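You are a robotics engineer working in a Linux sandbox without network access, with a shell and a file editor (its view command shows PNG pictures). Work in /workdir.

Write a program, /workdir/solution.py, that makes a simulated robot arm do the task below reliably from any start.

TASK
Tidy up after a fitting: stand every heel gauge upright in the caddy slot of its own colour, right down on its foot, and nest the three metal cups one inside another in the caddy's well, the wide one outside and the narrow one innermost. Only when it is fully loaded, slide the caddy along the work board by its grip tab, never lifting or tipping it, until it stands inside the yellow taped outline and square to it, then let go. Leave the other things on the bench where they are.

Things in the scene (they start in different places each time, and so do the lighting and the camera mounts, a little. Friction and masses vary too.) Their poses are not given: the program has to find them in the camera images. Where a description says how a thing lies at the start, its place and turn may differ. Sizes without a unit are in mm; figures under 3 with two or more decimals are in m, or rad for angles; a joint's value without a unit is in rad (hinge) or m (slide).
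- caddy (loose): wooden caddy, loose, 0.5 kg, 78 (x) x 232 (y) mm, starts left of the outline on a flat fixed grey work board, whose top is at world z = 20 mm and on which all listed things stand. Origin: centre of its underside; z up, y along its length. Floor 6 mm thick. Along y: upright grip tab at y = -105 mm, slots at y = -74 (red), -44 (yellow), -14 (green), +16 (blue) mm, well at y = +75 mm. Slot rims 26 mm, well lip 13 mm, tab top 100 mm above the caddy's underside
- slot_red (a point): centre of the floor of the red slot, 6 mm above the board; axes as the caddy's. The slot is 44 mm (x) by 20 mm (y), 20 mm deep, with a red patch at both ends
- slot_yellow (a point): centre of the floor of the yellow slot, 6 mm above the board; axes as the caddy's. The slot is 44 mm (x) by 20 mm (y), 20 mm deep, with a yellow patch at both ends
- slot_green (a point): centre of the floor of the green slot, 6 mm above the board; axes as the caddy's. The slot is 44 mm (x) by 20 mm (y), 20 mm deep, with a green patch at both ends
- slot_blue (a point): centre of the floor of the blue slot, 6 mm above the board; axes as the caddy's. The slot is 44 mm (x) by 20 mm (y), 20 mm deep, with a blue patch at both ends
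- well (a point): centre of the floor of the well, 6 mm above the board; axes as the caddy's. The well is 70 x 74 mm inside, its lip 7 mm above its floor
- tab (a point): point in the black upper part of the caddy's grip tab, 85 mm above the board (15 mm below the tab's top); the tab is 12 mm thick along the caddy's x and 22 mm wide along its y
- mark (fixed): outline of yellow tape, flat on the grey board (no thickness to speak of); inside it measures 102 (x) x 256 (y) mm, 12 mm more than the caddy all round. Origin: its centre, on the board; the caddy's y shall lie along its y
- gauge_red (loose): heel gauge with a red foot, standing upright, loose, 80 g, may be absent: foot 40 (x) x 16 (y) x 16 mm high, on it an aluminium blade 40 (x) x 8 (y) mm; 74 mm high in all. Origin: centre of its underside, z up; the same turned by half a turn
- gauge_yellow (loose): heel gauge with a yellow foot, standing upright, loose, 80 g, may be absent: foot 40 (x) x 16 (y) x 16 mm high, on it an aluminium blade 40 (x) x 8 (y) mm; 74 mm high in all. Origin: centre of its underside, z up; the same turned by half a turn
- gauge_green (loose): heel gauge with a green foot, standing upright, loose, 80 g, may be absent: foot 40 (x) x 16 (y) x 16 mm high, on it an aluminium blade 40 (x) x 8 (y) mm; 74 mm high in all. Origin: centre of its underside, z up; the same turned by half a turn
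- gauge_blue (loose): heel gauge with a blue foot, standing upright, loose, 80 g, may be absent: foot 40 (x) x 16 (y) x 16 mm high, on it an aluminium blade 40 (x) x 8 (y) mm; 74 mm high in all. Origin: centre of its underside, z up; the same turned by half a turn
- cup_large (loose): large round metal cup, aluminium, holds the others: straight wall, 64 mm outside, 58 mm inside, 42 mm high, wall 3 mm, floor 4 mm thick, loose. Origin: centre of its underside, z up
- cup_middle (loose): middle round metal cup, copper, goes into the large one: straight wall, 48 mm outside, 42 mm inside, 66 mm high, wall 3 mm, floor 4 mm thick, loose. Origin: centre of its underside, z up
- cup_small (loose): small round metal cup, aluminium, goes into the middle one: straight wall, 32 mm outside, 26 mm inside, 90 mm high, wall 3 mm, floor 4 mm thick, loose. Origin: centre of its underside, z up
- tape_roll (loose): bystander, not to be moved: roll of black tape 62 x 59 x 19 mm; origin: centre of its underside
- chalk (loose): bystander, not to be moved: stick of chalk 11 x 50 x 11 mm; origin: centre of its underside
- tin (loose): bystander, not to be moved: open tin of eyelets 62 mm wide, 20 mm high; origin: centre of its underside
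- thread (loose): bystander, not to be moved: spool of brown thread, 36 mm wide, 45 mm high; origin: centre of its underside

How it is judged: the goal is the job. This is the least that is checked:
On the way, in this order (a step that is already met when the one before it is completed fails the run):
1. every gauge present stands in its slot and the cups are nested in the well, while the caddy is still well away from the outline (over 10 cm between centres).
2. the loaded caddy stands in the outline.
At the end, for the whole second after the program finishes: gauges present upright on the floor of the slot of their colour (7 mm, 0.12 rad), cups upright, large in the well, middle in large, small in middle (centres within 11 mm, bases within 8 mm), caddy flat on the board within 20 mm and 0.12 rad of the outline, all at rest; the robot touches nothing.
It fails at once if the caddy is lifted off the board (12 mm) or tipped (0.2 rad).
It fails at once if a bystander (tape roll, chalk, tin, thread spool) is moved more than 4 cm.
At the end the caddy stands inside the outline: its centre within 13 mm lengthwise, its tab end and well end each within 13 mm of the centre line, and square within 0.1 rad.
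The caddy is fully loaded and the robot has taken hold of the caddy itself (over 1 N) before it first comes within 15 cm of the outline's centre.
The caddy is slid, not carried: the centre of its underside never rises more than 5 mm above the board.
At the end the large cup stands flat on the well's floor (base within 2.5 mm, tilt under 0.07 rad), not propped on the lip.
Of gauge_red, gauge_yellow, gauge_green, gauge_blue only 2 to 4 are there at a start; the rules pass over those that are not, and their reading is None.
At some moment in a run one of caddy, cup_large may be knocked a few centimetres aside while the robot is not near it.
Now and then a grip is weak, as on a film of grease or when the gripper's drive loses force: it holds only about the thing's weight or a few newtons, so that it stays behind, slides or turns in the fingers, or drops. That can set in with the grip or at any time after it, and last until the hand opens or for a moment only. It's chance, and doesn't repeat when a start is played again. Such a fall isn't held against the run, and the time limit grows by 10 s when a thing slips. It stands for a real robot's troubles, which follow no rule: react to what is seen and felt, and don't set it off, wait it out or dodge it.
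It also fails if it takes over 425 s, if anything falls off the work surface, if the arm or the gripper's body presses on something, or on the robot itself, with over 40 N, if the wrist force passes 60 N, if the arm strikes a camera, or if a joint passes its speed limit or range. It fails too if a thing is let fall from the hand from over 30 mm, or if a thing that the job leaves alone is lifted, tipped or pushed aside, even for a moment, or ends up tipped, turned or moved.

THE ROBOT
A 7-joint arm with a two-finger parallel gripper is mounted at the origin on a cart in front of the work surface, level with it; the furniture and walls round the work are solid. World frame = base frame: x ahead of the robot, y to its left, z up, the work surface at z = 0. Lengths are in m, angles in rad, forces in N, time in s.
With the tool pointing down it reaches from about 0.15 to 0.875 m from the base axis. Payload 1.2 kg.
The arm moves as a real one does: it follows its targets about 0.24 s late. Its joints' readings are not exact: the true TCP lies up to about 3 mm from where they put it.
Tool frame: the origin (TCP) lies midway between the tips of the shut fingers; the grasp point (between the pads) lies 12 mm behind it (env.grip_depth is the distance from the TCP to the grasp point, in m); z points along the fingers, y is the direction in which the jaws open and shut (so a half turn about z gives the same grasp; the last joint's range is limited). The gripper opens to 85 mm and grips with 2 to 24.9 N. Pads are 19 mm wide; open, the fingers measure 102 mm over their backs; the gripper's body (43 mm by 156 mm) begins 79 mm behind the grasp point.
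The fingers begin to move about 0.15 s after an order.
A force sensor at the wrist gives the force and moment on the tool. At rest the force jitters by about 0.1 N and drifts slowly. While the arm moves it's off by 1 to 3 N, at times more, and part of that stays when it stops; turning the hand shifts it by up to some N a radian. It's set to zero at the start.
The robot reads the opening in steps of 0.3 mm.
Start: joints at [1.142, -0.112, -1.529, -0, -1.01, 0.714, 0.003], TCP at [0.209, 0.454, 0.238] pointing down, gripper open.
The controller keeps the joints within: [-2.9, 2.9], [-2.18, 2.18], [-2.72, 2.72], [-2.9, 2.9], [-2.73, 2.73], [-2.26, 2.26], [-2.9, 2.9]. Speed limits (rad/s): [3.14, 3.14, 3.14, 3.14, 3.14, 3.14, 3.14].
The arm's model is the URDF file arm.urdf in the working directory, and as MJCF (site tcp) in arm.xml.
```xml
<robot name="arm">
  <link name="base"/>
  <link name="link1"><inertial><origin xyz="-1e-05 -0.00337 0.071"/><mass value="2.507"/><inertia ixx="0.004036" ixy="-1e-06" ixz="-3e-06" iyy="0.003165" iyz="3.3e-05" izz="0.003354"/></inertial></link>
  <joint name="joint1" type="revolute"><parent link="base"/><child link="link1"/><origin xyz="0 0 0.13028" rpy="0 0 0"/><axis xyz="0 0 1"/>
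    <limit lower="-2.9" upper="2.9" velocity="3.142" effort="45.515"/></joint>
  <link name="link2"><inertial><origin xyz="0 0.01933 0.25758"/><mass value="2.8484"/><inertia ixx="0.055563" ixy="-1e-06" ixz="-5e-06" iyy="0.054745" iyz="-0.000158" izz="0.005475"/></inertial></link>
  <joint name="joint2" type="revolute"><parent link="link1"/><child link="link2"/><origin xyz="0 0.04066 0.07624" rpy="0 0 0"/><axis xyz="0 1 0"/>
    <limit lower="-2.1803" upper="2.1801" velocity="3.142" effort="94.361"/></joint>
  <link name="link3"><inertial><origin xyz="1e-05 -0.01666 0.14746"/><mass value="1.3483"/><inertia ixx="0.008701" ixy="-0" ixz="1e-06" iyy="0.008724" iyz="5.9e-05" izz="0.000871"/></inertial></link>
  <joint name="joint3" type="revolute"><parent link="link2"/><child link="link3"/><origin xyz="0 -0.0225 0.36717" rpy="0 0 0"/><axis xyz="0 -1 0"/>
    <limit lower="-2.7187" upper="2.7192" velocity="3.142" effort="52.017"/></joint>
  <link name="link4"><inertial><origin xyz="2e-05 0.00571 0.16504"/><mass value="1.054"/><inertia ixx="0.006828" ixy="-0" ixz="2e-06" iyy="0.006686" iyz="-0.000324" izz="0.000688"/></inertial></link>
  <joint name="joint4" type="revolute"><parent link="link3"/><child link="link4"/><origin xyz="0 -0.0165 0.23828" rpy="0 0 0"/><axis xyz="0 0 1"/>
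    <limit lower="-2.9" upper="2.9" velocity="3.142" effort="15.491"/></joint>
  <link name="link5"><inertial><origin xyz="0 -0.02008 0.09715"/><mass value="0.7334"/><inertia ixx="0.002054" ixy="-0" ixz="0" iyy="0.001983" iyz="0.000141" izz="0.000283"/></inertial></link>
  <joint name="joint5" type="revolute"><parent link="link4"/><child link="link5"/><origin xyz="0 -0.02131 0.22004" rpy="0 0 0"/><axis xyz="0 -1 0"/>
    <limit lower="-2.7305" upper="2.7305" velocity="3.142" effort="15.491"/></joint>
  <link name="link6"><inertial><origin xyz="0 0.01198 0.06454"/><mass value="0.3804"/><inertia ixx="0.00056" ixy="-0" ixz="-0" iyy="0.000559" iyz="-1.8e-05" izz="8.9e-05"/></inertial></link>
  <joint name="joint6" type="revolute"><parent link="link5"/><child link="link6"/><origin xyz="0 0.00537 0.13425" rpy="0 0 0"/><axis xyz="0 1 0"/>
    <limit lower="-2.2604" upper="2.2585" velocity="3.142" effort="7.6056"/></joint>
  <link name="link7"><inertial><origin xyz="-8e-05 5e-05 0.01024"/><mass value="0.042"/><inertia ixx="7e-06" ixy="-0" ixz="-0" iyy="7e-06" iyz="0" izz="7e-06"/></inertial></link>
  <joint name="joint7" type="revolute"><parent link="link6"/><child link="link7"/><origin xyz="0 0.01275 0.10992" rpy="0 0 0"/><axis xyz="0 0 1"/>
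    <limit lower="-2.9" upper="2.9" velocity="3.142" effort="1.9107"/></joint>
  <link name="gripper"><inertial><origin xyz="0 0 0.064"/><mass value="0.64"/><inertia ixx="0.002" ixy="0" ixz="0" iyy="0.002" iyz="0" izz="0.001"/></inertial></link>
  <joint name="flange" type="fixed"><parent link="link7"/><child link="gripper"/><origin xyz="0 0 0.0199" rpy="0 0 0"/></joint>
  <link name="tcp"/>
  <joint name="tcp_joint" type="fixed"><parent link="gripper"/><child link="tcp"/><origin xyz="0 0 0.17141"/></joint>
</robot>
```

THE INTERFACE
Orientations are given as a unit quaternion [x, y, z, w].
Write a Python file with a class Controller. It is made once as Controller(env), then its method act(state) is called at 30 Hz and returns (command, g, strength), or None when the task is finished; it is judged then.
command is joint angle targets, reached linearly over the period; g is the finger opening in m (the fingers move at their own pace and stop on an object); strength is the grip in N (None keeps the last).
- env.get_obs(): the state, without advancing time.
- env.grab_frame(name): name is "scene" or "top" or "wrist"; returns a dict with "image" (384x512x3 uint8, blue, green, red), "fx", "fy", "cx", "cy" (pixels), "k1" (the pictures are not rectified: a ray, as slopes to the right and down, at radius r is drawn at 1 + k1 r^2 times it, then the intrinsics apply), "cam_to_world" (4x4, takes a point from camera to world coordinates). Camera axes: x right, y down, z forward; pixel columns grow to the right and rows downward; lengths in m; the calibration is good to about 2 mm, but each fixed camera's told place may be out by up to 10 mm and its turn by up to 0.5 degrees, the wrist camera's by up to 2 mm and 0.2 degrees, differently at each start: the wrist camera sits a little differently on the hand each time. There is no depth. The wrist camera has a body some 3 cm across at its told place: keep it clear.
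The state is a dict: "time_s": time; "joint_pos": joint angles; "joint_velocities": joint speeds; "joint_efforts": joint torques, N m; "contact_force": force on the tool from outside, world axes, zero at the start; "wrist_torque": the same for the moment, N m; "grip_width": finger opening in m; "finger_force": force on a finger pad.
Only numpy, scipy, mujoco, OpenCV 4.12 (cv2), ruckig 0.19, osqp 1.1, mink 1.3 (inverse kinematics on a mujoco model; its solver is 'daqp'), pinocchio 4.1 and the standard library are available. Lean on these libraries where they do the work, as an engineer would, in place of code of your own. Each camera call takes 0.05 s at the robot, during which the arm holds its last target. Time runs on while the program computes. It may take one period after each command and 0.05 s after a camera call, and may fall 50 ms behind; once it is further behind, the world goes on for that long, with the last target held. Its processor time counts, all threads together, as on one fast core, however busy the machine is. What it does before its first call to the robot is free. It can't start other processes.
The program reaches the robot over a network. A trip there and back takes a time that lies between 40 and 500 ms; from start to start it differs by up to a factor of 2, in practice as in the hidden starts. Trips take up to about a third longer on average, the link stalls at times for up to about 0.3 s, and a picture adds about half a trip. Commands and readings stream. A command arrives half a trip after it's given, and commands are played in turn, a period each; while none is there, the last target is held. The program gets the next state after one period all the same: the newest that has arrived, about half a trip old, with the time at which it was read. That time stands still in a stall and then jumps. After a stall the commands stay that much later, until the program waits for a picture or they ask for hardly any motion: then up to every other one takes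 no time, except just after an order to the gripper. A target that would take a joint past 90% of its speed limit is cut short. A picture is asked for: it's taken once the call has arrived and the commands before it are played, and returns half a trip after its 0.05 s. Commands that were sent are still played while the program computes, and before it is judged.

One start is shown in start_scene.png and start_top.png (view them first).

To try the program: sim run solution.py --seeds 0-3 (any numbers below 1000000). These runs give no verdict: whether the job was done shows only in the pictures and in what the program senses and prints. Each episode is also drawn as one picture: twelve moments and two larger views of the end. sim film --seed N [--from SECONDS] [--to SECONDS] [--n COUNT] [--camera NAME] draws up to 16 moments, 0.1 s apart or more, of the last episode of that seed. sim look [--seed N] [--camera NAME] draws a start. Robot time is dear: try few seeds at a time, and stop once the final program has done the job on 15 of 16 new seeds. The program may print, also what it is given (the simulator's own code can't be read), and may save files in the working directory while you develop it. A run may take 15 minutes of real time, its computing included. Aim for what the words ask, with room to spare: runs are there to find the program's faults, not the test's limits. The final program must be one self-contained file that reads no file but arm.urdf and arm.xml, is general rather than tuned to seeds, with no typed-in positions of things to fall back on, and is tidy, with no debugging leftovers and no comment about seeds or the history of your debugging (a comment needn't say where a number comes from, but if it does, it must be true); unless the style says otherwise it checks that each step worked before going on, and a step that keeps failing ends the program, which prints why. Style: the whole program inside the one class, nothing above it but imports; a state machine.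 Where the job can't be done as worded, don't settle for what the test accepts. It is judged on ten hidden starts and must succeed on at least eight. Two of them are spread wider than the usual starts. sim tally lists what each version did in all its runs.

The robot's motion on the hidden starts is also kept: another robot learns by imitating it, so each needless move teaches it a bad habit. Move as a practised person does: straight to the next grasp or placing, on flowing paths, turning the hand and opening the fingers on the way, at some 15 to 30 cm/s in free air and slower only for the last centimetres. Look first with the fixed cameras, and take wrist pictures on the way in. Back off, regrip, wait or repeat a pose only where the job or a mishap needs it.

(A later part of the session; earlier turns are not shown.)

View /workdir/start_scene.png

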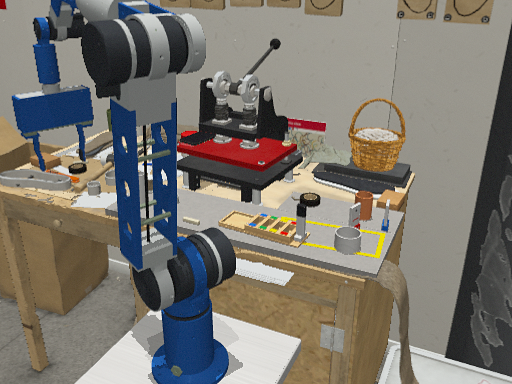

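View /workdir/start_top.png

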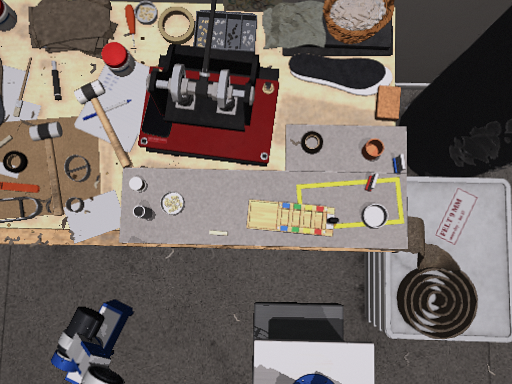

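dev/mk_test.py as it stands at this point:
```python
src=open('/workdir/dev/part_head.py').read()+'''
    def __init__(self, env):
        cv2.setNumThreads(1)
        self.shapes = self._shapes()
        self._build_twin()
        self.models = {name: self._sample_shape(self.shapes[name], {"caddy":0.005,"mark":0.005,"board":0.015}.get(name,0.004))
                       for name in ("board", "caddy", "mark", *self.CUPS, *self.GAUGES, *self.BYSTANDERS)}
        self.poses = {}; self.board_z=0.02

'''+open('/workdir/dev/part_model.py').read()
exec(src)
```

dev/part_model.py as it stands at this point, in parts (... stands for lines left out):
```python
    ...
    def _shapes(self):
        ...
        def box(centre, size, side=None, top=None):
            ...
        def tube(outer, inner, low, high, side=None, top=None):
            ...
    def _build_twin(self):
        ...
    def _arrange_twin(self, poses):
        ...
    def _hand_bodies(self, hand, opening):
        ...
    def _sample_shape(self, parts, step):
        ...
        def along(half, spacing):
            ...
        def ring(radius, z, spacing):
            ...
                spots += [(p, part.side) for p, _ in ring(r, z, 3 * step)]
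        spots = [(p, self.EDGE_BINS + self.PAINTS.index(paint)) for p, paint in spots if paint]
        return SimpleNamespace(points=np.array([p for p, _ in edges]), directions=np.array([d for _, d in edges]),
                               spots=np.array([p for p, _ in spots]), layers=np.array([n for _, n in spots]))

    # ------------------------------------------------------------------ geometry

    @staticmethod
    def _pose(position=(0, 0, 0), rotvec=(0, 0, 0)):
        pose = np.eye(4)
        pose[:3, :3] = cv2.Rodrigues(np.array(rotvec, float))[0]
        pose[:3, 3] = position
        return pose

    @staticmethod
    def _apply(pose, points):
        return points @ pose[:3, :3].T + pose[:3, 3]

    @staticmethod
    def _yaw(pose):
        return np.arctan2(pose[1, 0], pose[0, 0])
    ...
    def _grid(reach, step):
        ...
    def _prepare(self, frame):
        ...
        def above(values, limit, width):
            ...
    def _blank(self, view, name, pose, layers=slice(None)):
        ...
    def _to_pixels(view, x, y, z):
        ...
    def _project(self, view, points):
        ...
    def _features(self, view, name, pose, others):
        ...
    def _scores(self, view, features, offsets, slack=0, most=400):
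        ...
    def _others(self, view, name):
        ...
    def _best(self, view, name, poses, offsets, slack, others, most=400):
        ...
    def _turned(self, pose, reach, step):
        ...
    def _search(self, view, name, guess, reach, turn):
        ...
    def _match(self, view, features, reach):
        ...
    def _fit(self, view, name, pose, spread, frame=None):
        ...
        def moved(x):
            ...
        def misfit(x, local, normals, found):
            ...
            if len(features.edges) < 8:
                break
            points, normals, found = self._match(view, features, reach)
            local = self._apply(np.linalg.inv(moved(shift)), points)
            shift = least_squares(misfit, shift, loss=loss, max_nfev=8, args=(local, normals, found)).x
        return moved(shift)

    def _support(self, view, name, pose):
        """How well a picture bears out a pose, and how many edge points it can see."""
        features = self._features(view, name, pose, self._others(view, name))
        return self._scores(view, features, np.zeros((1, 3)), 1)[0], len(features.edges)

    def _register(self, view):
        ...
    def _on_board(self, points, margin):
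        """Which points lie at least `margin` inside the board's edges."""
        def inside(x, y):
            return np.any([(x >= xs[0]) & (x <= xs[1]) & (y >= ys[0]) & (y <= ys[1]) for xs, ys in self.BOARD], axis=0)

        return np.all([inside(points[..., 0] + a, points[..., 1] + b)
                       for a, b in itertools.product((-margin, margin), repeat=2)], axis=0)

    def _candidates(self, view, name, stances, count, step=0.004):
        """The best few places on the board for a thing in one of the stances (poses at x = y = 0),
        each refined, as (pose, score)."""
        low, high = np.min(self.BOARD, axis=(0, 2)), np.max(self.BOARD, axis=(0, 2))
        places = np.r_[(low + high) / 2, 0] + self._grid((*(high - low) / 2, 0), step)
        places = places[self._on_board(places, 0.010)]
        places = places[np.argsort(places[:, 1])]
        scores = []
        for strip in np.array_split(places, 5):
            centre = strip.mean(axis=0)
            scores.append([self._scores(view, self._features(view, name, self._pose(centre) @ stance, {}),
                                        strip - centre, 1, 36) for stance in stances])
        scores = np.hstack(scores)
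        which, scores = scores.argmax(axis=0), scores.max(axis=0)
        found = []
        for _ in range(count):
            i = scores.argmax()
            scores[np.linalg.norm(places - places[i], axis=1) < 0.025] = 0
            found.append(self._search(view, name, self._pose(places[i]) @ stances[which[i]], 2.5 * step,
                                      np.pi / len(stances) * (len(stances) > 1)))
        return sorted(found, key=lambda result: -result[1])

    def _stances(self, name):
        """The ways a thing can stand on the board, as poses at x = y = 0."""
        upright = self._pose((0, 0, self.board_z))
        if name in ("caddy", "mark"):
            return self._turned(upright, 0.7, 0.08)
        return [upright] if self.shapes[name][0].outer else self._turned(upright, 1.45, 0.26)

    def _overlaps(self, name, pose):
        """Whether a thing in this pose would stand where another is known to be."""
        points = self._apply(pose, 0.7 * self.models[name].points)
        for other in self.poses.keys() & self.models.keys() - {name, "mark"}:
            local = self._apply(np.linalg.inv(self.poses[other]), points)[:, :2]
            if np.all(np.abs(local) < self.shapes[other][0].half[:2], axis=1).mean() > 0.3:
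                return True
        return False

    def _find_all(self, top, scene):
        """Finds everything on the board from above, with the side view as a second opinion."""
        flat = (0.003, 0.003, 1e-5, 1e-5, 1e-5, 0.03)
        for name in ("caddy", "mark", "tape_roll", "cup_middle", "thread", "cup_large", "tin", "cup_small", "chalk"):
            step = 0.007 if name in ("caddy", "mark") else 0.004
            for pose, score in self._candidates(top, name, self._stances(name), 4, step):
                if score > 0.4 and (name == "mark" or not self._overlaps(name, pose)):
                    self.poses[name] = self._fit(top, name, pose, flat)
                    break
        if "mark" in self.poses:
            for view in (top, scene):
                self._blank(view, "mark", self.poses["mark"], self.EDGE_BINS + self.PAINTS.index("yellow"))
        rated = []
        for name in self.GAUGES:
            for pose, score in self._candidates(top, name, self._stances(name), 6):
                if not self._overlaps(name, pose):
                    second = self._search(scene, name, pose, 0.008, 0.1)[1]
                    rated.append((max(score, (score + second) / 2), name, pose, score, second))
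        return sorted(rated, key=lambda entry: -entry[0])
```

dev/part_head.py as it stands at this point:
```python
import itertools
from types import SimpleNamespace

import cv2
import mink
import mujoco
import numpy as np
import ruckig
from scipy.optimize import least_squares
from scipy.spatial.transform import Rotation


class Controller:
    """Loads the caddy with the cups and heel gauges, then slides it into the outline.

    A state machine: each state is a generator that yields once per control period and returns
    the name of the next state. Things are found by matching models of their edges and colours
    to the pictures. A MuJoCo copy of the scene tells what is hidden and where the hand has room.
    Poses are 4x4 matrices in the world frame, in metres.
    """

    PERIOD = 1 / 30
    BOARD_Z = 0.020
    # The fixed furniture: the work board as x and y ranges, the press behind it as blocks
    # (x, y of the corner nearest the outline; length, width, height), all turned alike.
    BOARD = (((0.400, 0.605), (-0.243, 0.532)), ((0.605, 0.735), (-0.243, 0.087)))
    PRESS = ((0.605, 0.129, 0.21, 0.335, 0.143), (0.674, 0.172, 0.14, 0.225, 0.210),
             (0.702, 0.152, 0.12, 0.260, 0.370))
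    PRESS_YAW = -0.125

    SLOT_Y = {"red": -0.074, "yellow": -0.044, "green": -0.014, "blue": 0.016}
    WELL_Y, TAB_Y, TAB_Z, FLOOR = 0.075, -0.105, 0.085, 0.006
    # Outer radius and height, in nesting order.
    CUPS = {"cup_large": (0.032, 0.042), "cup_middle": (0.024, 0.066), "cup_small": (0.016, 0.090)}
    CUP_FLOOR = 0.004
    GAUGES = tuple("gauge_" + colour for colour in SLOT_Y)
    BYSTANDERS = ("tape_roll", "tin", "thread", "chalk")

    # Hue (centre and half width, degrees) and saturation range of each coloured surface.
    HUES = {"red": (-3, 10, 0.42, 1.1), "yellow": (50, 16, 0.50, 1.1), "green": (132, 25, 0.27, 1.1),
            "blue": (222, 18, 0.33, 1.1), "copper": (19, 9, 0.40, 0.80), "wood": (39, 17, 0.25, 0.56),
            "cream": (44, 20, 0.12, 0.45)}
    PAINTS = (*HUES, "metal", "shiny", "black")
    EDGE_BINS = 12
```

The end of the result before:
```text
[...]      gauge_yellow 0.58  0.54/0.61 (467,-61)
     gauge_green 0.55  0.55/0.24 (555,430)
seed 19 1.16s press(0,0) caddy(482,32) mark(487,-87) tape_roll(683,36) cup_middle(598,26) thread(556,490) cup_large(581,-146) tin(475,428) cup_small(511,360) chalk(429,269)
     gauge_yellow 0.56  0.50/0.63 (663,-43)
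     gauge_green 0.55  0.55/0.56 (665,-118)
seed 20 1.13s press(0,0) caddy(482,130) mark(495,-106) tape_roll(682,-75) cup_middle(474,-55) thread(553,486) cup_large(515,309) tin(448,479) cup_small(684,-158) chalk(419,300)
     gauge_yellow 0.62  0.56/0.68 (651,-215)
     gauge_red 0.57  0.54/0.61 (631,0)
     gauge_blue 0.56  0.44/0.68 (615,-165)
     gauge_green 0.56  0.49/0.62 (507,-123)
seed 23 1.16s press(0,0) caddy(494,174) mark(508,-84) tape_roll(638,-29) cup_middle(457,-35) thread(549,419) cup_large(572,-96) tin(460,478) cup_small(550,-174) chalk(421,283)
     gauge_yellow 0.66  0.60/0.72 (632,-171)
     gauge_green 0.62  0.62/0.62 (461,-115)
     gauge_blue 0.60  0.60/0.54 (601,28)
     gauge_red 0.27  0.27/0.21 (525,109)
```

```bash
cd /workdir; python - <<'E'
p='dev/part_model.py'; s=open(p).read()
a=s.index("    def _overlaps(")
s=s[:a]+'''    def _occupied(self, points, name, margin):
        """Which points lie within `margin` of the footprint of something other than `name`."""
        taken = np.zeros(len(points), bool)
        for other in self.poses.keys() - {name, "mark", "press"} if name != "mark" else ():
            outline = cv2.boxPoints(cv2.minAreaRect(self._cloud(other)[:, :2].astype(np.float32)))
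            inside = np.ones(len(points), bool)
            for side in (outline[1] - outline[0], outline[2] - outline[1]):
                length = np.linalg.norm(side)
                inside &= np.abs((points[:, :2] - outline.mean(axis=0)) @ side) < length * (length / 2 + margin)
            taken |= inside
        return taken

    def _cloud(self, name):
        return self._apply(self.poses[name], self.models[name].points)

    def _find_all(self, top, scene):
        """Finds everything on the board from above; for the gauges, which may be absent, the side
        view gives a second opinion."""
        for name in ("caddy", "mark", "tape_roll", "cup_middle", "thread", "cup_large", "tin", "cup_small"):
            pose, score = self._candidates(top, name, self._stances(name), 3)[0]
            if score > 0.4:
                self.poses[name] = self._fit(top, name, pose, self.ON_BOARD)
        if "mark" in self.poses:
            for view, paint in itertools.product((top, scene), ("yellow", "cream")):
                self._blank(view, "mark", self.poses["mark"], self.EDGE_BINS + self.PAINTS.index(paint))
        rated = []
        for name in self.GAUGES:
            for pose, score in self._candidates(top, name, self._stances(name), 4):
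                second = self._search(scene, name, pose, 0.008, 0.1)[1]
                rated.append((max(score, (score + second) / 2), name, pose))
        for score, name, pose in sorted(rated, key=lambda entry: -entry[0]):
            if score > 0.43 and name not in self.poses and not self._occupied(pose[None, :3, 3], name, 0.01)[0]:
                self.poses[name] = self._fit(top, name, pose, self.ON_BOARD)
        pose, score = self._candidates(top, "chalk", self._stances("chalk"), 3)[0]
        if score > 0.5:
            self.poses["chalk"] = pose
'''
s=s.replace("stances, count, step=0.004):","stances, count):").replace('''        low, high = np.min(self.BOARD''','''        step = 0.007 if name in ("caddy", "mark") else 0.004
        low, high = np.min(self.BOARD''')
s=s.replace("places = places[self._on_board(places, 0.010)]","places = places[self._on_board(places, 0.010) & ~self._occupied(places, name, 0.004)]")
open(p,'w').write(s)
E
cat >> dev/part_head.py <<'E'
    # How far a fitted pose may be from its guess, along and about x, y and z.
    ON_BOARD = (0.003, 0.003, 1e-5, 1e-5, 1e-5, 0.03)
    SEEN_CLOSE = (0.004, 0.004, 0.0005, 0.002, 0.002, 0.03)
    SEEN_FIRST = (0.004, 0.004, 0.003, 0.002, 0.002, 0.03)
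    HELD_FIRM = (0.0015, 0.002, 0.0003, 0.003, 0.003, 0.005)
    HELD_LOOSE = (0.003, 0.002, 0.003, 0.003, 0.03, 0.005)

    # How far the fingertips reach below the top of what they hold.
    DEPTH = {"cup_large": 0.017, "cup_middle": 0.021, "cup_small": 0.021, **dict.fromkeys(GAUGES, 0.023)}
    HOLD_FORCE, TAB_FORCE, BLOCKED_FORCE = 14.0, 24.9, 7.0
    TRAVEL_SPEED, APPROACH_SPEED, SLIDE_SPEED, CREEP_SPEED = 0.28, 0.16, 0.11, 0.045
    MAX_TRIES = 6

    def __init__(self, env):
        cv2.setNumThreads(1)
        self.env = env
        self.shapes = self._shapes()
        self._build_twin()
        coarse = {"board": 0.015, "press": 0.006, "caddy": 0.005, "mark": 0.005}
        self.models = {name: self._sample_shape(self.shapes[name], coarse.get(name, 0.004))
                       for name in (*coarse, *self.CUPS, *self.GAUGES, *self.BYSTANDERS)}

        arm = mujoco.MjModel.from_xml_path("arm.xml")
        self.commanded, self.measured = mink.Configuration(arm), mink.Configuration(arm)
        self.tool_task = mink.FrameTask("tcp", "site", position_cost=10, orientation_cost=3)
        self.posture_task = mink.PostureTask(arm, cost=np.array((0.001, 0.02, 0.02, 0.05, 0.02, 0.02, 0.001)))
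        self.limits = [mink.ConfigurationLimit(arm, min_distance_from_limits=0.05)]

        self.reading = None             # the newest state from the robot
        self.target = None              # where the hand is told to be
        self.mount = None               # the wrist camera in the hand's frame
        self.opening, self.strength = 0.085, self.HOLD_FORCE
        self.board_z = self.BOARD_Z     # the board's height as the wrist camera sees it
        self.poses = {"press": self._pose(rotvec=(0, 0, self.PRESS_YAW))}
        self.wanted = []                # the things to load
        self.loaded = {}                # those in place, with their poses in the caddy's frame
        self.thing = None               # the one in work
        self.held = None                # its pose in the hand's frame while it is gripped
        self.tries = {}

        self.states = {"survey": self._survey, "choose": self._choose, "reach": self._reach,
                       "grasp": self._grasp, "carry": self._carry, "align": self._align, "seat": self._seat,
                       "recover": self._recover, "reach_tab": self._reach_tab, "grasp_tab": self._grasp_tab,
                       "slide": self._slide, "leave": self._leave}
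        self.state = "survey"
        self.running = self._survey()

    def act(self, state):
        self.reading = state
        while self.state in self.states:
            try:
                next(self.running)
                return self.commanded.q.copy(), self.opening, self.strength
            except StopIteration as finished:
                self.state = finished.value
                if self.state in self.states:
                    self.running = self.states[self.state]()
        return None

E
cat > dev/part_states.py <<'E'
    # ------------------------------------------------------------------ states

    def _survey(self):
        """Looks with the fixed cameras before the arm moves."""
        joints = np.array(self.reading["joint_pos"])
        self.commanded.update(joints)
        self.posture_task.set_target(joints)
        self.target = self._hand()
        self.mount = np.linalg.inv(self.target) @ self.env.grab_frame("wrist")["cam_to_world"]
        self._find_all(self._look_fixed("top"), self._look_fixed("scene"))
        missing = [name for name in ("caddy", "mark", *self.CUPS) if name not in self.poses]
        if missing:
            return self._give_up("cannot find " + ", ".join(missing))
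        self.wanted = [name for name in (*self.CUPS, *self.GAUGES) if name in self.poses]
        yield
        return "choose"

    def _choose(self):
        """The cups go in first, from the widest; then the gauges."""
        self.thing = next((name for name in self.wanted if name not in self.loaded), "caddy")
        yield from ()
        return "reach_tab" if self.thing == "caddy" else "reach"

    def _reach(self):
        """Goes above the thing, opening the fingers, and finds it with the wrist camera."""
        name = self.thing
        yield from self._travel(self._raised(self._grip_pose(name), self.DEPTH[name] + 0.03), self._span(name))
        view = self._look_wrist()
        for reach in (0.012, 0.07):
            pose, _ = self._search(view, name, self._standing(self.poses[name]), reach, 0.25)
            pose = self._fit(view, name, pose, self.SEEN_CLOSE if self.loaded else self.SEEN_FIRST)
            if self._support(view, name, pose)[0] > 0.62:
                break
        else:
            return self._retry(f"{name} is not where it was seen", "recover")
        moved = np.linalg.norm(pose[:2, 3] - self.poses[name][:2, 3])
        self.poses[name] = self._standing(pose, pose[2, 3])
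        return self._retry(f"{name} has moved", "reach") if moved > 0.03 else "grasp"

    def _grasp(self):
        """Lowers the fingers round the thing, closes them and checks the grip."""
        name = self.thing
        grip = self._grip_pose(name)
        if (yield from self._lower(grip, self.DEPTH[name], self._blocked())):
            return self._retry(f"the fingers hit something beside {name}", "reach")
        if not (yield from self._close(self._width(name), self.HOLD_FORCE)):
            yield from self._open(self._span(name))
            return self._retry(f"no firm grip on {name}", "reach")
        x, _, z = self._apply(np.linalg.inv(grip), self.poses.pop(name)[:3, 3])
        self.held = self._pose((x, 0, z), (0, np.pi, 0))
        return "carry"

    def _carry(self):
        """Lifts the thing over to just above its place."""
        name = self.thing
        if (yield from self._travel(self._raised(self._seat_pose(name), 0.04), watch=self._dropped)):
            return self._lost()
        return "align"

    def _align(self):
        """Finds the caddy and the thing in the fingers in one wrist picture."""
        name = self.thing
        view = self._look_wrist()
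        if self._dropped():
            return self._lost()
        self._find_held(view)
        if not self._find_caddy(view):
            return self._retry("cannot see the caddy", "carry")
        seat = self._seat_pose(name)
        shift, turn = self._difference(self.target, seat)
        if np.linalg.norm(shift[:2]) > 0.015 or np.linalg.norm(turn) > 0.12:
            return self._retry(f"{name} or the caddy has shifted", "carry")
        yield from ()
        return "seat"

    def _seat(self):
        """Lowers the thing until it is felt to stand on the floor, then lets go."""
        name = self.thing
        seat, rest = self._seat_pose(name), self._force()[2]
        blocked = self._blocked()

        def trouble():
            return self._dropped() or (blocked() and self._hand()[2, 3] > seat[2, 3] + 0.004)

        entry = self._entry_depth(name)
        free = min(self.target[2, 3] - seat[2, 3] - 0.015, self._needed_height([seat])[0] - seat[2, 3] - 0.03)
        stopped = yield from self._lower(self._raised(seat, -0.0015), free, trouble, entry + 0.006)
        for _ in range(3):
            stopped = stopped or (yield from self._settle(trouble))
            if stopped or self._force()[2] - rest > 1.5:
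                break
            stopped = yield from self._move(self._raised(self.target, -0.0015), self.CREEP_SPEED, trouble)
        if self._dropped():
            return self._lost()
        if stopped:
            yield from self._move(self._raised(seat, entry + 0.02), self.APPROACH_SPEED)
            yield from self._settle()
            return self._retry(f"{name} caught on the rim", "align")
        self.poses[name] = seat @ self.held
        self.loaded[name] = np.linalg.inv(self.poses["caddy"]) @ self.poses[name]
        self.held = None
        if not (yield from self._open(self._width(name) + (0.008 if name in self.CUPS else 0.006))):
            return self._give_up("the fingers do not open")
        return "choose"

    def _recover(self):
        yield from self._move(self._raised(self.target, 0.1), self.APPROACH_SPEED)
        self._look_wrist(); self._look_fixed("top"); self._look_fixed("scene")
        return self._give_up("lost")

    def _reach_tab(self):
        """Goes above the grip tab and checks the caddy, its load and the outline."""
        yield from self._travel(self._raised(self._tab_pose(), 0.055), 0.036)
        view = self._look_wrist()
        before = self.poses["caddy"][:2, 3].copy()
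        if not self._find_caddy(view):
            return self._retry("cannot see the caddy", "recover")
        self._find_mark(view)
        if np.linalg.norm(self.poses["caddy"][:2, 3] - before) > 0.03:
            return self._retry("the caddy has moved", "reach_tab")
        return "grasp_tab"

    def _grasp_tab(self):
        grip = self._tab_pose()
        if (yield from self._lower(grip, 0.027, self._blocked())):
            return self._retry("the fingers hit something beside the tab", "reach_tab")
        if not (yield from self._close(self._width("caddy"), self.TAB_FORCE)):
            yield from self._open(0.036)
            return self._retry("no firm grip on the tab", "reach_tab")
        return "slide"

    def _slide(self):
        """Draws the caddy into the outline, and looks whether it is there."""
        grip = np.linalg.inv(self.poses["caddy"]) @ self.target
        goal = self._standing(self.poses["mark"], self.poses["caddy"][2, 3]) @ grip
        slipped = yield from self._move(self._raised(goal, -0.0005), self.SLIDE_SPEED, self._dropped)
        self._put_caddy(self.target @ np.linalg.inv(grip))
        if slipped:
            yield from self._open(0.036)
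            return self._retry("the tab slipped out of the fingers", "reach_tab")
        yield from self._wait(0.2)
        view = self._look_wrist()
        if not self._find_caddy(view):
            yield from self._open(0.036)
            return self._retry("cannot see the caddy", "reach_tab")
        self._find_mark(view)
        ends = self._apply(np.linalg.inv(self.poses["mark"]) @ self.poses["caddy"], np.array(((0, 0.116, 0), (0, -0.116, 0))))
        error = np.abs(ends[:, :2] - ((0, 0.116), (0, -0.116))).max()
        if error > 0.004:
            return self._retry(f"the caddy is {error * 1e3:.0f} mm off", "slide")
        return "leave"

    def _leave(self):
        if not (yield from self._open(0.036)):
            return self._give_up("the fingers do not open")
        yield from self._move(self._raised(self.target, 0.07), self.APPROACH_SPEED)
        yield from self._settle()
        return "done"

    def _retry(self, reason, state):
        """Counts a setback with the present thing and names the state that deals with it."""
        self.tries[self.thing] = self.tries.get(self.thing, 0) + 1
        if self.tries[self.thing] > self.MAX_TRIES:
            return self._give_up(reason)
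        print(f"{self.reading['time_s']:.1f} s: {reason}")
        return state

    def _give_up(self, reason):
        print(f"{self.reading['time_s']:.1f} s: stopped: {reason}")
        return "failed"

    def _lost(self):
        self.poses[self.thing] = self._standing(self._hand() @ self.held)
        self.held = None
        return self._retry(f"{self.thing} slipped out of the fingers", "recover")

    # ------------------------------------------------------------------ grips and places

    def _width(self, name):
        return 2 * self.CUPS[name][0] if name in self.CUPS else 0.012 if name == "caddy" else 0.008

    def _span(self, name):
        """The opening with which the fingers go round a thing."""
        return min(self._width(name) + 0.02, 0.085)

    def _height(self, name):
        return self.CUPS[name][1] if name in self.CUPS else 0.074

    def _entry_depth(self, name):
        """How far a thing goes down past the rim of its place."""
        return {"cup_large": 0.007, "cup_middle": 0.038, "cup_small": 0.062}.get(name, 0.020)

    def _down(self, position, yaw):
        """The hand pointing down; at zero yaw the jaws close along y and the camera is on the far side."""
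        return self._pose(position, (0, 0, yaw)) @ self._pose(rotvec=(0, np.pi, 0))

    def _roomiest(self, name, position, opening):
        """The downward hand at a position, turned no further than it takes to give it room."""
        def merit(yaw):
            return self._clearance(self._down(position, yaw), opening, name) - 0.008 * abs(yaw)

        if merit(0) > 0.0149:
            return self._down(position, 0)
        return self._down(position, max(np.linspace(-1.6, 1.6, 17), key=merit))

    def _grip_pose(self, name):
        pose = self.poses[name]
        position = pose[:3, 3] + (0, 0, self._height(name) - self.DEPTH[name])
        if name in self.CUPS:
            return self._roomiest(name, position, self._span(name))
        return self._down(position, (self._yaw(pose) + np.pi / 2) % np.pi - np.pi / 2)

    def _seat_pose(self, name):
        """Where the hand is when the thing it holds stands in its place."""
        caddy = self.poses["caddy"]
        if name in self.GAUGES:
            place = caddy @ self._pose((0, self.SLOT_Y[name.split("_")[1]], self.FLOOR))
        elif name == "cup_large":
            place = caddy @ self._pose((0, self.WELL_Y, self.FLOOR))
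        else:
            outer = list(self.CUPS)[list(self.CUPS).index(name) - 1]
            place = caddy @ self._pose(self.loaded[outer][:3, 3] + (0, 0, self.CUP_FLOOR))
        return place @ np.linalg.inv(self.held)

    def _tab_pose(self):
        caddy = self.poses["caddy"]
        position = self._apply(caddy, np.array((0, self.TAB_Y, self.TAB_Z - self.env.grip_depth)))
        return self._down(position, self._yaw(caddy) - np.pi / 2)

    def _clearance(self, hand, opening, ignore):
        """The least distance, up to 15 mm, from the hand and its camera to anything but `ignore`."""
        bodies = self._hand_bodies(hand, opening)
        others = {name: pose for name, pose in self.poses.items() if name != ignore}
        self._arrange_twin({**others, **bodies})

        def geoms(names):
            ids = [self.twin.body(name).id for name in names]
            return np.flatnonzero(np.isin(self.twin.geom_bodyid, ids) & (self.twin.geom_group != 1))

        centres, radii = self.twin_data.geom_xpos, self.twin.geom_rbound
        own, rest = geoms(bodies), geoms(others)
        near = np.linalg.norm(centres[own, None] - centres[rest], axis=2) < radii[own, None] + radii[rest] + 0.015
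        return min((mujoco.mj_geomDistance(self.twin, self.twin_data, own[i], rest[j], 0.015, None)
                    for i, j in np.argwhere(near)), default=0.015)

    # ------------------------------------------------------------------ looking

    def _look_fixed(self, camera):
        view = self._prepare(self.env.grab_frame(camera))
        self._register(view)
        return view

    def _look_wrist(self):
        view = self._prepare(self.env.grab_frame("wrist"))
        self.reading = self.env.get_obs()
        view.hand = view.cam_to_world @ np.linalg.inv(self.mount)
        view.blockers = self._hand_bodies(view.hand, self.reading["grip_width"])
        del view.blockers["camera"]
        for finger in ("left", "right"):
            self._blank(view, finger, view.blockers[finger])
        return view

    def _find_held(self, view):
        """Updates the thing's pose in the hand; it may have slid or turned between the pads."""
        name = self.thing
        pads = view.hand @ self._pose((0, 0, -self.env.grip_depth))
        firm = self._fit(view, name, view.hand @ self.held, self.HELD_FIRM, pads)
        turned = [pads @ self._pose(rotvec=(0, a, 0)) @ np.linalg.inv(pads) @ firm for a in np.arange(-8, 9) * 0.05]
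        offsets = (self._grid((0.008, 0, 0.024), 0.002)) @ view.hand[:3, :3].T
        loose, _ = self._best(view, name, turned, offsets, 1, self._others(view, name), 100)
        loose = self._fit(view, name, loose, self.HELD_LOOSE, pads)
        pose = loose if self._support(view, name, loose, 0)[0] > 1.06 * self._support(view, name, firm, 0)[0] else firm
        self.held = np.linalg.inv(view.hand) @ pose
        if pose is firm and self.held[2, 2] < -0.9995:
            self.held = self._pose(self.held[:3, 3], (0, np.pi, 0))
        view.blockers[name] = pose

    def _put_caddy(self, pose):
        self.poses["caddy"] = pose
        self.poses.update({name: pose @ place for name, place in self.loaded.items()})

    def _find_caddy(self, view):
        """Updates the caddy's pose, looking further afield if it has been knocked."""
        known = self.poses["caddy"]
        for reach, turn in ((0.008, 0.04), (0.07, 0.4)):
            self._put_caddy(known)
            self._put_caddy(self._search(view, "caddy", known, reach, turn)[0])
            pose = self._fit(view, "caddy", self.poses["caddy"], self.SEEN_FIRST)
            self._put_caddy(pose)
            if self._support(view, "caddy", pose)[0] > 0.7:
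                self._put_caddy(self._standing(pose, pose[2, 3]))
                self.board_z = pose[2, 3]
                return True
        self._put_caddy(known)
        return False

    def _find_mark(self, view):
        pose, _ = self._search(view, "mark", self._standing(self.poses["mark"]), 0.006, 0.02)
        self.poses["mark"] = self._standing(self._fit(view, "mark", pose, (0.003, 0.003, 0.0005, 0.002, 0.002, 0.01)))

    # ------------------------------------------------------------------ sensing and the fingers

    def _hand(self):
        """Where the joint readings put the hand."""
        self.measured.update(np.array(self.reading["joint_pos"]))
        return self.measured.get_transform_frame_to_world("tcp", "site").as_matrix()

    def _force(self):
        return np.array(self.reading["contact_force"])

    def _blocked(self):
        """A test of whether something has come to push up against the hand."""
        rest = self._force()[2]
        return lambda: self._force()[2] - rest > self.BLOCKED_FORCE

    def _dropped(self):
        return self.reading["grip_width"] < self._width(self.thing) - 0.004

    def _wait(self, seconds, until=lambda: False):
        for _ in range(round(seconds / self.PERIOD)):
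            if until():
                return True
            yield
        return until()

    def _settle(self, watch=lambda: False):
        """Waits for the arm to catch up with its target; says whether `watch` cut that short."""
        def arrived():
            near = np.linalg.norm(self._hand()[:3, 3] - self.target[:3, 3]) < 0.005
            return near and np.abs(self.reading["joint_velocities"]).max() < 0.03

        yield from self._wait(2.0, lambda: watch() or arrived())
        return watch()

    def _close(self, width, strength):
        """Grips, and says whether the fingers press firmly on something of the given width."""
        yield from self._wait(0.15)
        self.opening, self.strength = 0.0, strength

        def pressing():
            return self.reading["finger_force"] > 0.5 * strength and self.reading["grip_width"] < width + 0.003

        return (yield from self._wait(2.0, lambda: pressing() or self._dropped())) and not self._dropped()

    def _open(self, opening):
        """Lets go, and says whether the fingers have opened."""
        self.opening = opening
        least = min(self._width(self.thing) + 0.002, opening - 0.002)
        return (yield from self._wait(2.5, lambda: self.reading["grip_width"] > least and self.reading["finger_force"] < 1))

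    # ------------------------------------------------------------------ motion

    def _leg(self, shift, speed, turn=(0, 0, 0)):
        """A straight move from rest to rest, with its jerk-limited progress at each period."""
        plan, trajectory = ruckig.InputParameter(1), ruckig.Trajectory(1)
        length = max(np.linalg.norm(shift), 0.2 * np.linalg.norm(turn), 1e-5)
        plan.target_position, plan.max_velocity = [length], [speed]
        plan.max_acceleration, plan.max_jerk = [0.9], [4.5]
        ruckig.Ruckig(1).calculate(plan, trajectory)
        times = np.linspace(0, trajectory.duration, int(trajectory.duration / self.PERIOD) + 2)
        return SimpleNamespace(shift=np.array(shift, float), turn=np.array(turn, float), start=0.0, times=times,
                               duration=times[-1], progress=np.array([trajectory.at_time(t)[0][0] for t in times]) / length)

    @staticmethod
    def _time_to(leg, distance):
        """How long a leg takes to cover a distance."""
        return np.interp(distance, leg.progress * np.linalg.norm(leg.shift), leg.times)

    def _play(self, legs, watch=None, opening=None):
        """Runs overlapping legs, which add up to one smooth path. `opening` is a time and the
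        order for the fingers at that time. Brakes, and says so, if `watch` turns true."""
        origin, clock, rate, stopped = self.target, 0.0, 1.0, False
        while clock < max(leg.start + leg.duration for leg in legs) and rate > 0:
            stopped = stopped or bool(watch and watch())
            rate -= 0.2 * stopped
            clock += max(rate, 0) * self.PERIOD
            if opening and clock >= opening[0]:
                self.opening = opening[1]
            done = np.array([np.interp(clock - leg.start, leg.times, leg.progress) for leg in legs])
            self.target = self._pose(rotvec=done @ [leg.turn for leg in legs]) @ origin
            self.target[:3, 3] = origin[:3, 3] + done @ [leg.shift for leg in legs]
            self._follow(self.commanded, self.target)
            yield
        return stopped

    def _follow(self, configuration, hand, steps=2):
        self.tool_task.set_target(mink.SE3.from_matrix(hand))
        for _ in range(steps):
            change = mink.solve_ik(configuration, [self.tool_task, self.posture_task], 1.0, "daqp", limits=self.limits)
            configuration.integrate_inplace(change * min(1, 0.035 / (np.abs(change).max() + 1e-9)), 1.0)

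    def _move(self, goal, speed, watch=None):
        shift, turn = self._difference(self.target, goal)
        return (yield from self._play([self._leg(shift, speed, turn)], watch))

    def _lower(self, goal, straight, watch, slow=0.0):
        """Goes down to the goal: lined up for the last `straight` metres, creeping the last `slow`."""
        shift, turn = self._difference(self.target, goal)
        slow = min(slow, -shift[2], 0.03)
        aside = self._leg((*shift[:2], 0), self.APPROACH_SPEED, turn)
        down = self._leg((0, 0, shift[2] + slow), self.APPROACH_SPEED)
        creep = self._leg((0, 0, -slow), self.CREEP_SPEED)
        down.start = max(aside.duration - self._time_to(down, -shift[2] - straight) - 0.1, 0)
        creep.start = down.start + max(down.duration - 0.25, 0)
        return (yield from self._play([aside, down, creep], watch))

    def _needed_height(self, hands, opening=0.0):
        """For each hand pose, the least height at which the fingers, what they hold, the gripper's
        body and the camera all pass well above everything near."""
        cloud = np.vstack([self._cloud(name) for name in self.poses])
        reach = max(opening, self.opening) / 2 + 0.004
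        probes = [((0, reach, 0), 0.028, 0.02), ((0, -reach, 0), 0.028, 0.02), (self.mount[:3, 3], 0.03, 0.035),
                  ((0, 0.06, -0.08), 0.035, 0.015), ((0, -0.06, -0.08), 0.035, 0.015)]
        if self.held is not None:
            probes.append((self.held[:3, 3], max(self._width(self.thing) / 2, 0.02) + 0.022, 0.028))
        hands, needed = np.array(hands), []
        for offset, radius, margin in probes:
            arms = hands[:, :3, :3] @ offset
            near = cdist(hands[:, :2, 3] + arms[:, :2], cloud[:, :2]) < radius
            needed.append(np.max(near * cloud[:, 2], axis=1, initial=self.board_z) + margin - arms[:, 2])
        return np.max(needed, axis=0)

    def _travel(self, goal, opening=None, watch=None):
        """One arc up, across and down to the goal (or as low above it as is safe), turning the
        hand and setting the fingers on the way."""
        shift, turn = self._difference(self.target, goal)
        across = self._leg((*shift[:2], 0), self.TRAVEL_SPEED, turn)
        hands = [self._pose(self.target[:3, 3] + s * across.shift, s * turn) @ self._pose(-self.target[:3, 3]) @ self.target
                 for s in across.progress]
        needed = self._needed_height(hands, opening or 0.0)
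        start, end = self.target[2, 3], max(goal[2, 3], needed[-1])
        peak = max(needed.max(), start, end)
        up, down = self._leg((0, 0, peak - start), self.TRAVEL_SPEED), self._leg((0, 0, end - peak), self.TRAVEL_SPEED)
        # The margin is not needed until the hand has begun to move sideways.
        early = needed - 0.015 * np.clip(1 - across.progress * np.linalg.norm(shift[:2]) / 0.01, 0, 1)
        across.start = max(np.max((self._time_to(up, early - start) - across.times)[early > start], initial=0), 0)
        waits = across.start + across.times - self._time_to(down, peak - needed)
        down.start = max(np.max(waits[needed > end], initial=0), across.start + across.duration - down.duration,
                         up.duration - 0.2)
        return (yield from self._play([up, across, down], watch, opening and (across.start, opening)))

E
python - <<'E'
p='/workdir/dev/part_model.py'; s=open(p).read()
s=s.replace('''    @staticmethod
    def _grid(''','''    def _raised(self, pose, height):
        return self._pose((0, 0, height)) @ pose

    def _standing(self, pose, z=None):
        """The pose set upright, on the board or at height `z`."""
        return self._pose((*pose[:2, 3], self.board_z if z is None else z), (0, 0, self._yaw(pose)))

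    @staticmethod
    def _difference(start, goal):
        """The shift and the turn (as a rotation vector) from one pose to another."""
        return goal[:3, 3] - start[:3, 3], Rotation.from_matrix(goal[:3, :3] @ start[:3, :3].T).as_rotvec()

    @staticmethod
    def _grid(''')
s=s.replace("def _support(self, view, name, pose):","def _support(self, view, name, pose, slack=1):").replace("np.zeros((1, 3)), 1)[0]","np.zeros((1, 3)), slack)[0]")
open(p,'w').write(s)
p='/workdir/dev/part_head.py'; s=open(p).read()
s=s.replace("from scipy.spatial.transform","from scipy.spatial.distance import cdist\nfrom scipy.spatial.transform").replace("EDGE_BINS = 12\n\n\n","EDGE_BINS = 12\n\n")
open(p,'w').write(s)
E
cat dev/part_head.py dev/part_states.py dev/part_model.py > solution.py
cat > dev/wrap.py <<'E'

import pickle, time, os
_Sol = Controller
class _Env:
    def __init__(s, env, c): s.e=env; s.c=c; s.grip_depth=env.grip_depth
    def get_obs(s): return s.e.get_obs()
    def grab_frame(s, n):
        f=s.e.grab_frame(n); c=s.c
        c.pics.append(dict(f,cam=n,state=c.state,thing=c.thing,obs=s.e.get_obs(),held=c.held,poses=dict(c.poses),loaded=dict(c.loaded),target=c.target,board_z=c.board_z,mount=c.mount)); return f
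class Controller(_Sol):
    def __init__(s, env):
        s.pics=[]; s.log=[]; s.notes=[]; super().__init__(_Env(env,s)); s.file=f'data/run_{int(time.time()*10)}.pkl'; s.last=None
        np.set_printoptions(precision=1,suppress=True,linewidth=200)
    def note(s,*a): s.notes.append('%6.2f '%s.reading['time_s']+' '.join(str(x) for x in a))
    def _support(s,v,n,p,slack=1):
        r=super()._support(v,n,p,slack); s.note('   sup',n,slack,'%.2f %d'%r,p[:3,3]*1e3,'yaw %.3f'%s._yaw(p)); return r
    def _find_held(s,v):
        a=s.held; super()._find_held(v); s.note('   held',a[:3,3]*1e3,'->',s.held[:3,3]*1e3,'pitch %.3f'%s.held[0,2])
    def act(s, st):
        t=time.process_time()
        try: r=super().act(st)
        except Exception:
            s.dump(); raise
        t=time.process_time()-t
        if s.state!=s.last or t>0.03: s.note(s.state,s.thing,'cpu %.2f'%t); s.last=s.state
        s.log.append(dict(st,state=s.state,thing=s.thing,target=s.target,g=s.opening,q=s.commanded.q.copy()))
        if r is None or len(s.log)%900==0: s.dump()
        if r is None: print(s.file)
        return r
    def dump(s): pickle.dump(dict(pics=s.pics,log=s.log,notes=s.notes),open(s.file,'wb'))
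E
cat > dev/low.py <<'E'

_Dev=Controller
class Controller(_Dev):
    def _seat(s):
        seat=s._seat_pose(s.thing); e=s._entry_depth(s.thing); h=s.target[2,3]-seat[2,3]
        yield from s._lower(s._raised(seat,e+0.012),0.05,None)
        yield from s._wait(0.3)
        v=s._look_wrist(); s._find_held(v); s._find_caddy(v)
        s.note('LOW',s.thing,'from %.0f'%(h*1e3),(s._seat_pose(s.thing)-seat)[:3,3]*1e3)
        return (yield from super()._seat())
    def _leave(s):
        r=yield from super()._leave()
        for c in ('top','scene','wrist'): s.env.grab_frame(c)
        return r
E
cat > dev/go.sh <<'E'
#!/bin/bash
# usage: go.sh seeds [extra files]
cd /workdir; seeds=$1; shift
cat solution.py dev/wrap.py "$@" > dev/run.py; sim run dev/run.py --seeds $seeds
E
cat > dev/notes.py <<'E'
import pickle,sys,glob
o=pickle.load(open(sys.argv[1] if len(sys.argv)>1 else sorted(glob.glob('/workdir/data/run_*'))[-1],'rb')); print('\n'.join(o['notes']))
E
chmod +x dev/go.sh
cat > dev/fake.py <<'E'
# offline smoke test: replays stored pictures with an ideal arm
import sys,pickle,numpy as np
exec(open('solution.py').read()+open('dev/wrap.py').read())
for seed in (0,1,2,5,6,8,10,11,14,18,19,20,23):
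    o=pickle.load(open(f'data/s_{seed}.pkl','rb'))
    st=dict(time_s=0,joint_pos=o['q'],joint_velocities=np.zeros(7),contact_force=np.zeros(3),grip_width=.085,finger_force=0)
    class E:
        grip_depth=0.012
        def grab_frame(s,n): return o[n]
        def get_obs(s): return st
    c=Controller(E()); c.act(st); c.act(st); print(seed,c.state,{n:(p[:2,3]*1e3).round().tolist() for n,p in c.poses.items() if n[:2] in('ga','ch')},[round(c._yaw(c._grip_pose(n)@c._pose(rotvec=(0,np.pi,0))),1) for n in c.CUPS])
E
python dev/fake.py
```

```text
0 reach {'gauge_green': [482.0, -44.0], 'gauge_red': [566.0, -149.0], 'gauge_yellow': [450.0, -98.0], 'gauge_blue': [595.0, -60.0], 'chalk': [417.0, 301.0]} [np.float64(0.0), np.float64(0.0), np.float64(0.0)]
1 reach {'gauge_blue': [502.0, 365.0], 'gauge_green': [436.0, -78.0], 'gauge_red': [558.0, -89.0], 'gauge_yellow': [546.0, -192.0], 'chalk': [420.0, 307.0]} [np.float64(0.0), np.float64(0.0), np.float64(0.0)]
2 reach {'gauge_green': [478.0, -213.0], 'gauge_yellow': [663.0, -71.0], 'chalk': [570.0, 173.0]} [np.float64(0.0), np.float64(0.0), np.float64(0.0)]
5 reach {'gauge_blue': [624.0, -36.0], 'gauge_red': [472.0, 371.0], 'gauge_yellow': [452.0, -208.0], 'gauge_green': [532.0, -202.0], 'chalk': [564.0, 167.0]} [np.float64(0.0), np.float64(0.0), np.float64(0.0)]
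6 reach {'gauge_blue': [525.0, -153.0], 'gauge_yellow': [611.0, -166.0], 'gauge_red': [435.0, -130.0], 'gauge_green': [647.0, -67.0], 'chalk': [525.0, 199.0]} [np.float64(0.0), np.float64(-0.4), np.float64(0.0)]
8 reach {'gauge_green': [600.0, -181.0], 'gauge_red': [568.0, -32.0], 'gauge_yellow': [471.0, -182.0], 'chalk': [550.0, 108.0]} [np.float64(0.0), np.float64(0.0), np.float64(0.0)]
10 reach {'gauge_blue': [690.0, -109.0], 'gauge_green': [566.0, -181.0], 'gauge_red': [487.0, 8.0], 'gauge_yellow': [444.0, 42.0], 'chalk': [578.0, 223.0]} [np.float64(0.0), np.float64(0.2), np.float64(0.0)]
11 reach {'gauge_red': [506.0, -188.0], 'gauge_green': [609.0, -134.0], 'chalk': [564.0, 113.0]} [np.float64(0.0), np.float64(0.0), np.float64(0.0)]
14 reach {'gauge_green': [543.0, -52.0], 'gauge_yellow': [643.0, -71.0], 'chalk': [520.0, 190.0]} [np.float64(0.0), np.float64(0.0), np.float64(0.0)]
18 reach {'gauge_yellow': [465.0, -61.0], 'gauge_green': [554.0, 430.0], 'chalk': [448.0, 315.0]} [np.float64(0.0), np.float64(0.0), np.float64(0.0)]
19 reach {'gauge_yellow': [662.0, -44.0], 'gauge_green': [664.0, -119.0], 'chalk': [506.0, -12.0]} [np.float64(0.0), np.float64(0.0), np.float64(0.0)]
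20 reach {'gauge_yellow': [649.0, -214.0], 'gauge_red': [630.0, 2.0], 'gauge_blue': [614.0, -162.0], 'gauge_green': [506.0, -122.0], 'chalk': [420.0, 300.0]} [np.float64(0.0), np.float64(0.0), np.float64(0.0)]
23 reach {'gauge_green': [464.0, -114.0], 'gauge_yellow': [633.0, -172.0], 'gauge_blue': [600.0, 29.0], 'chalk': [533.0, 159.0]} [np.float64(0.2), np.float64(0.0), np.float64(0.0)]
```

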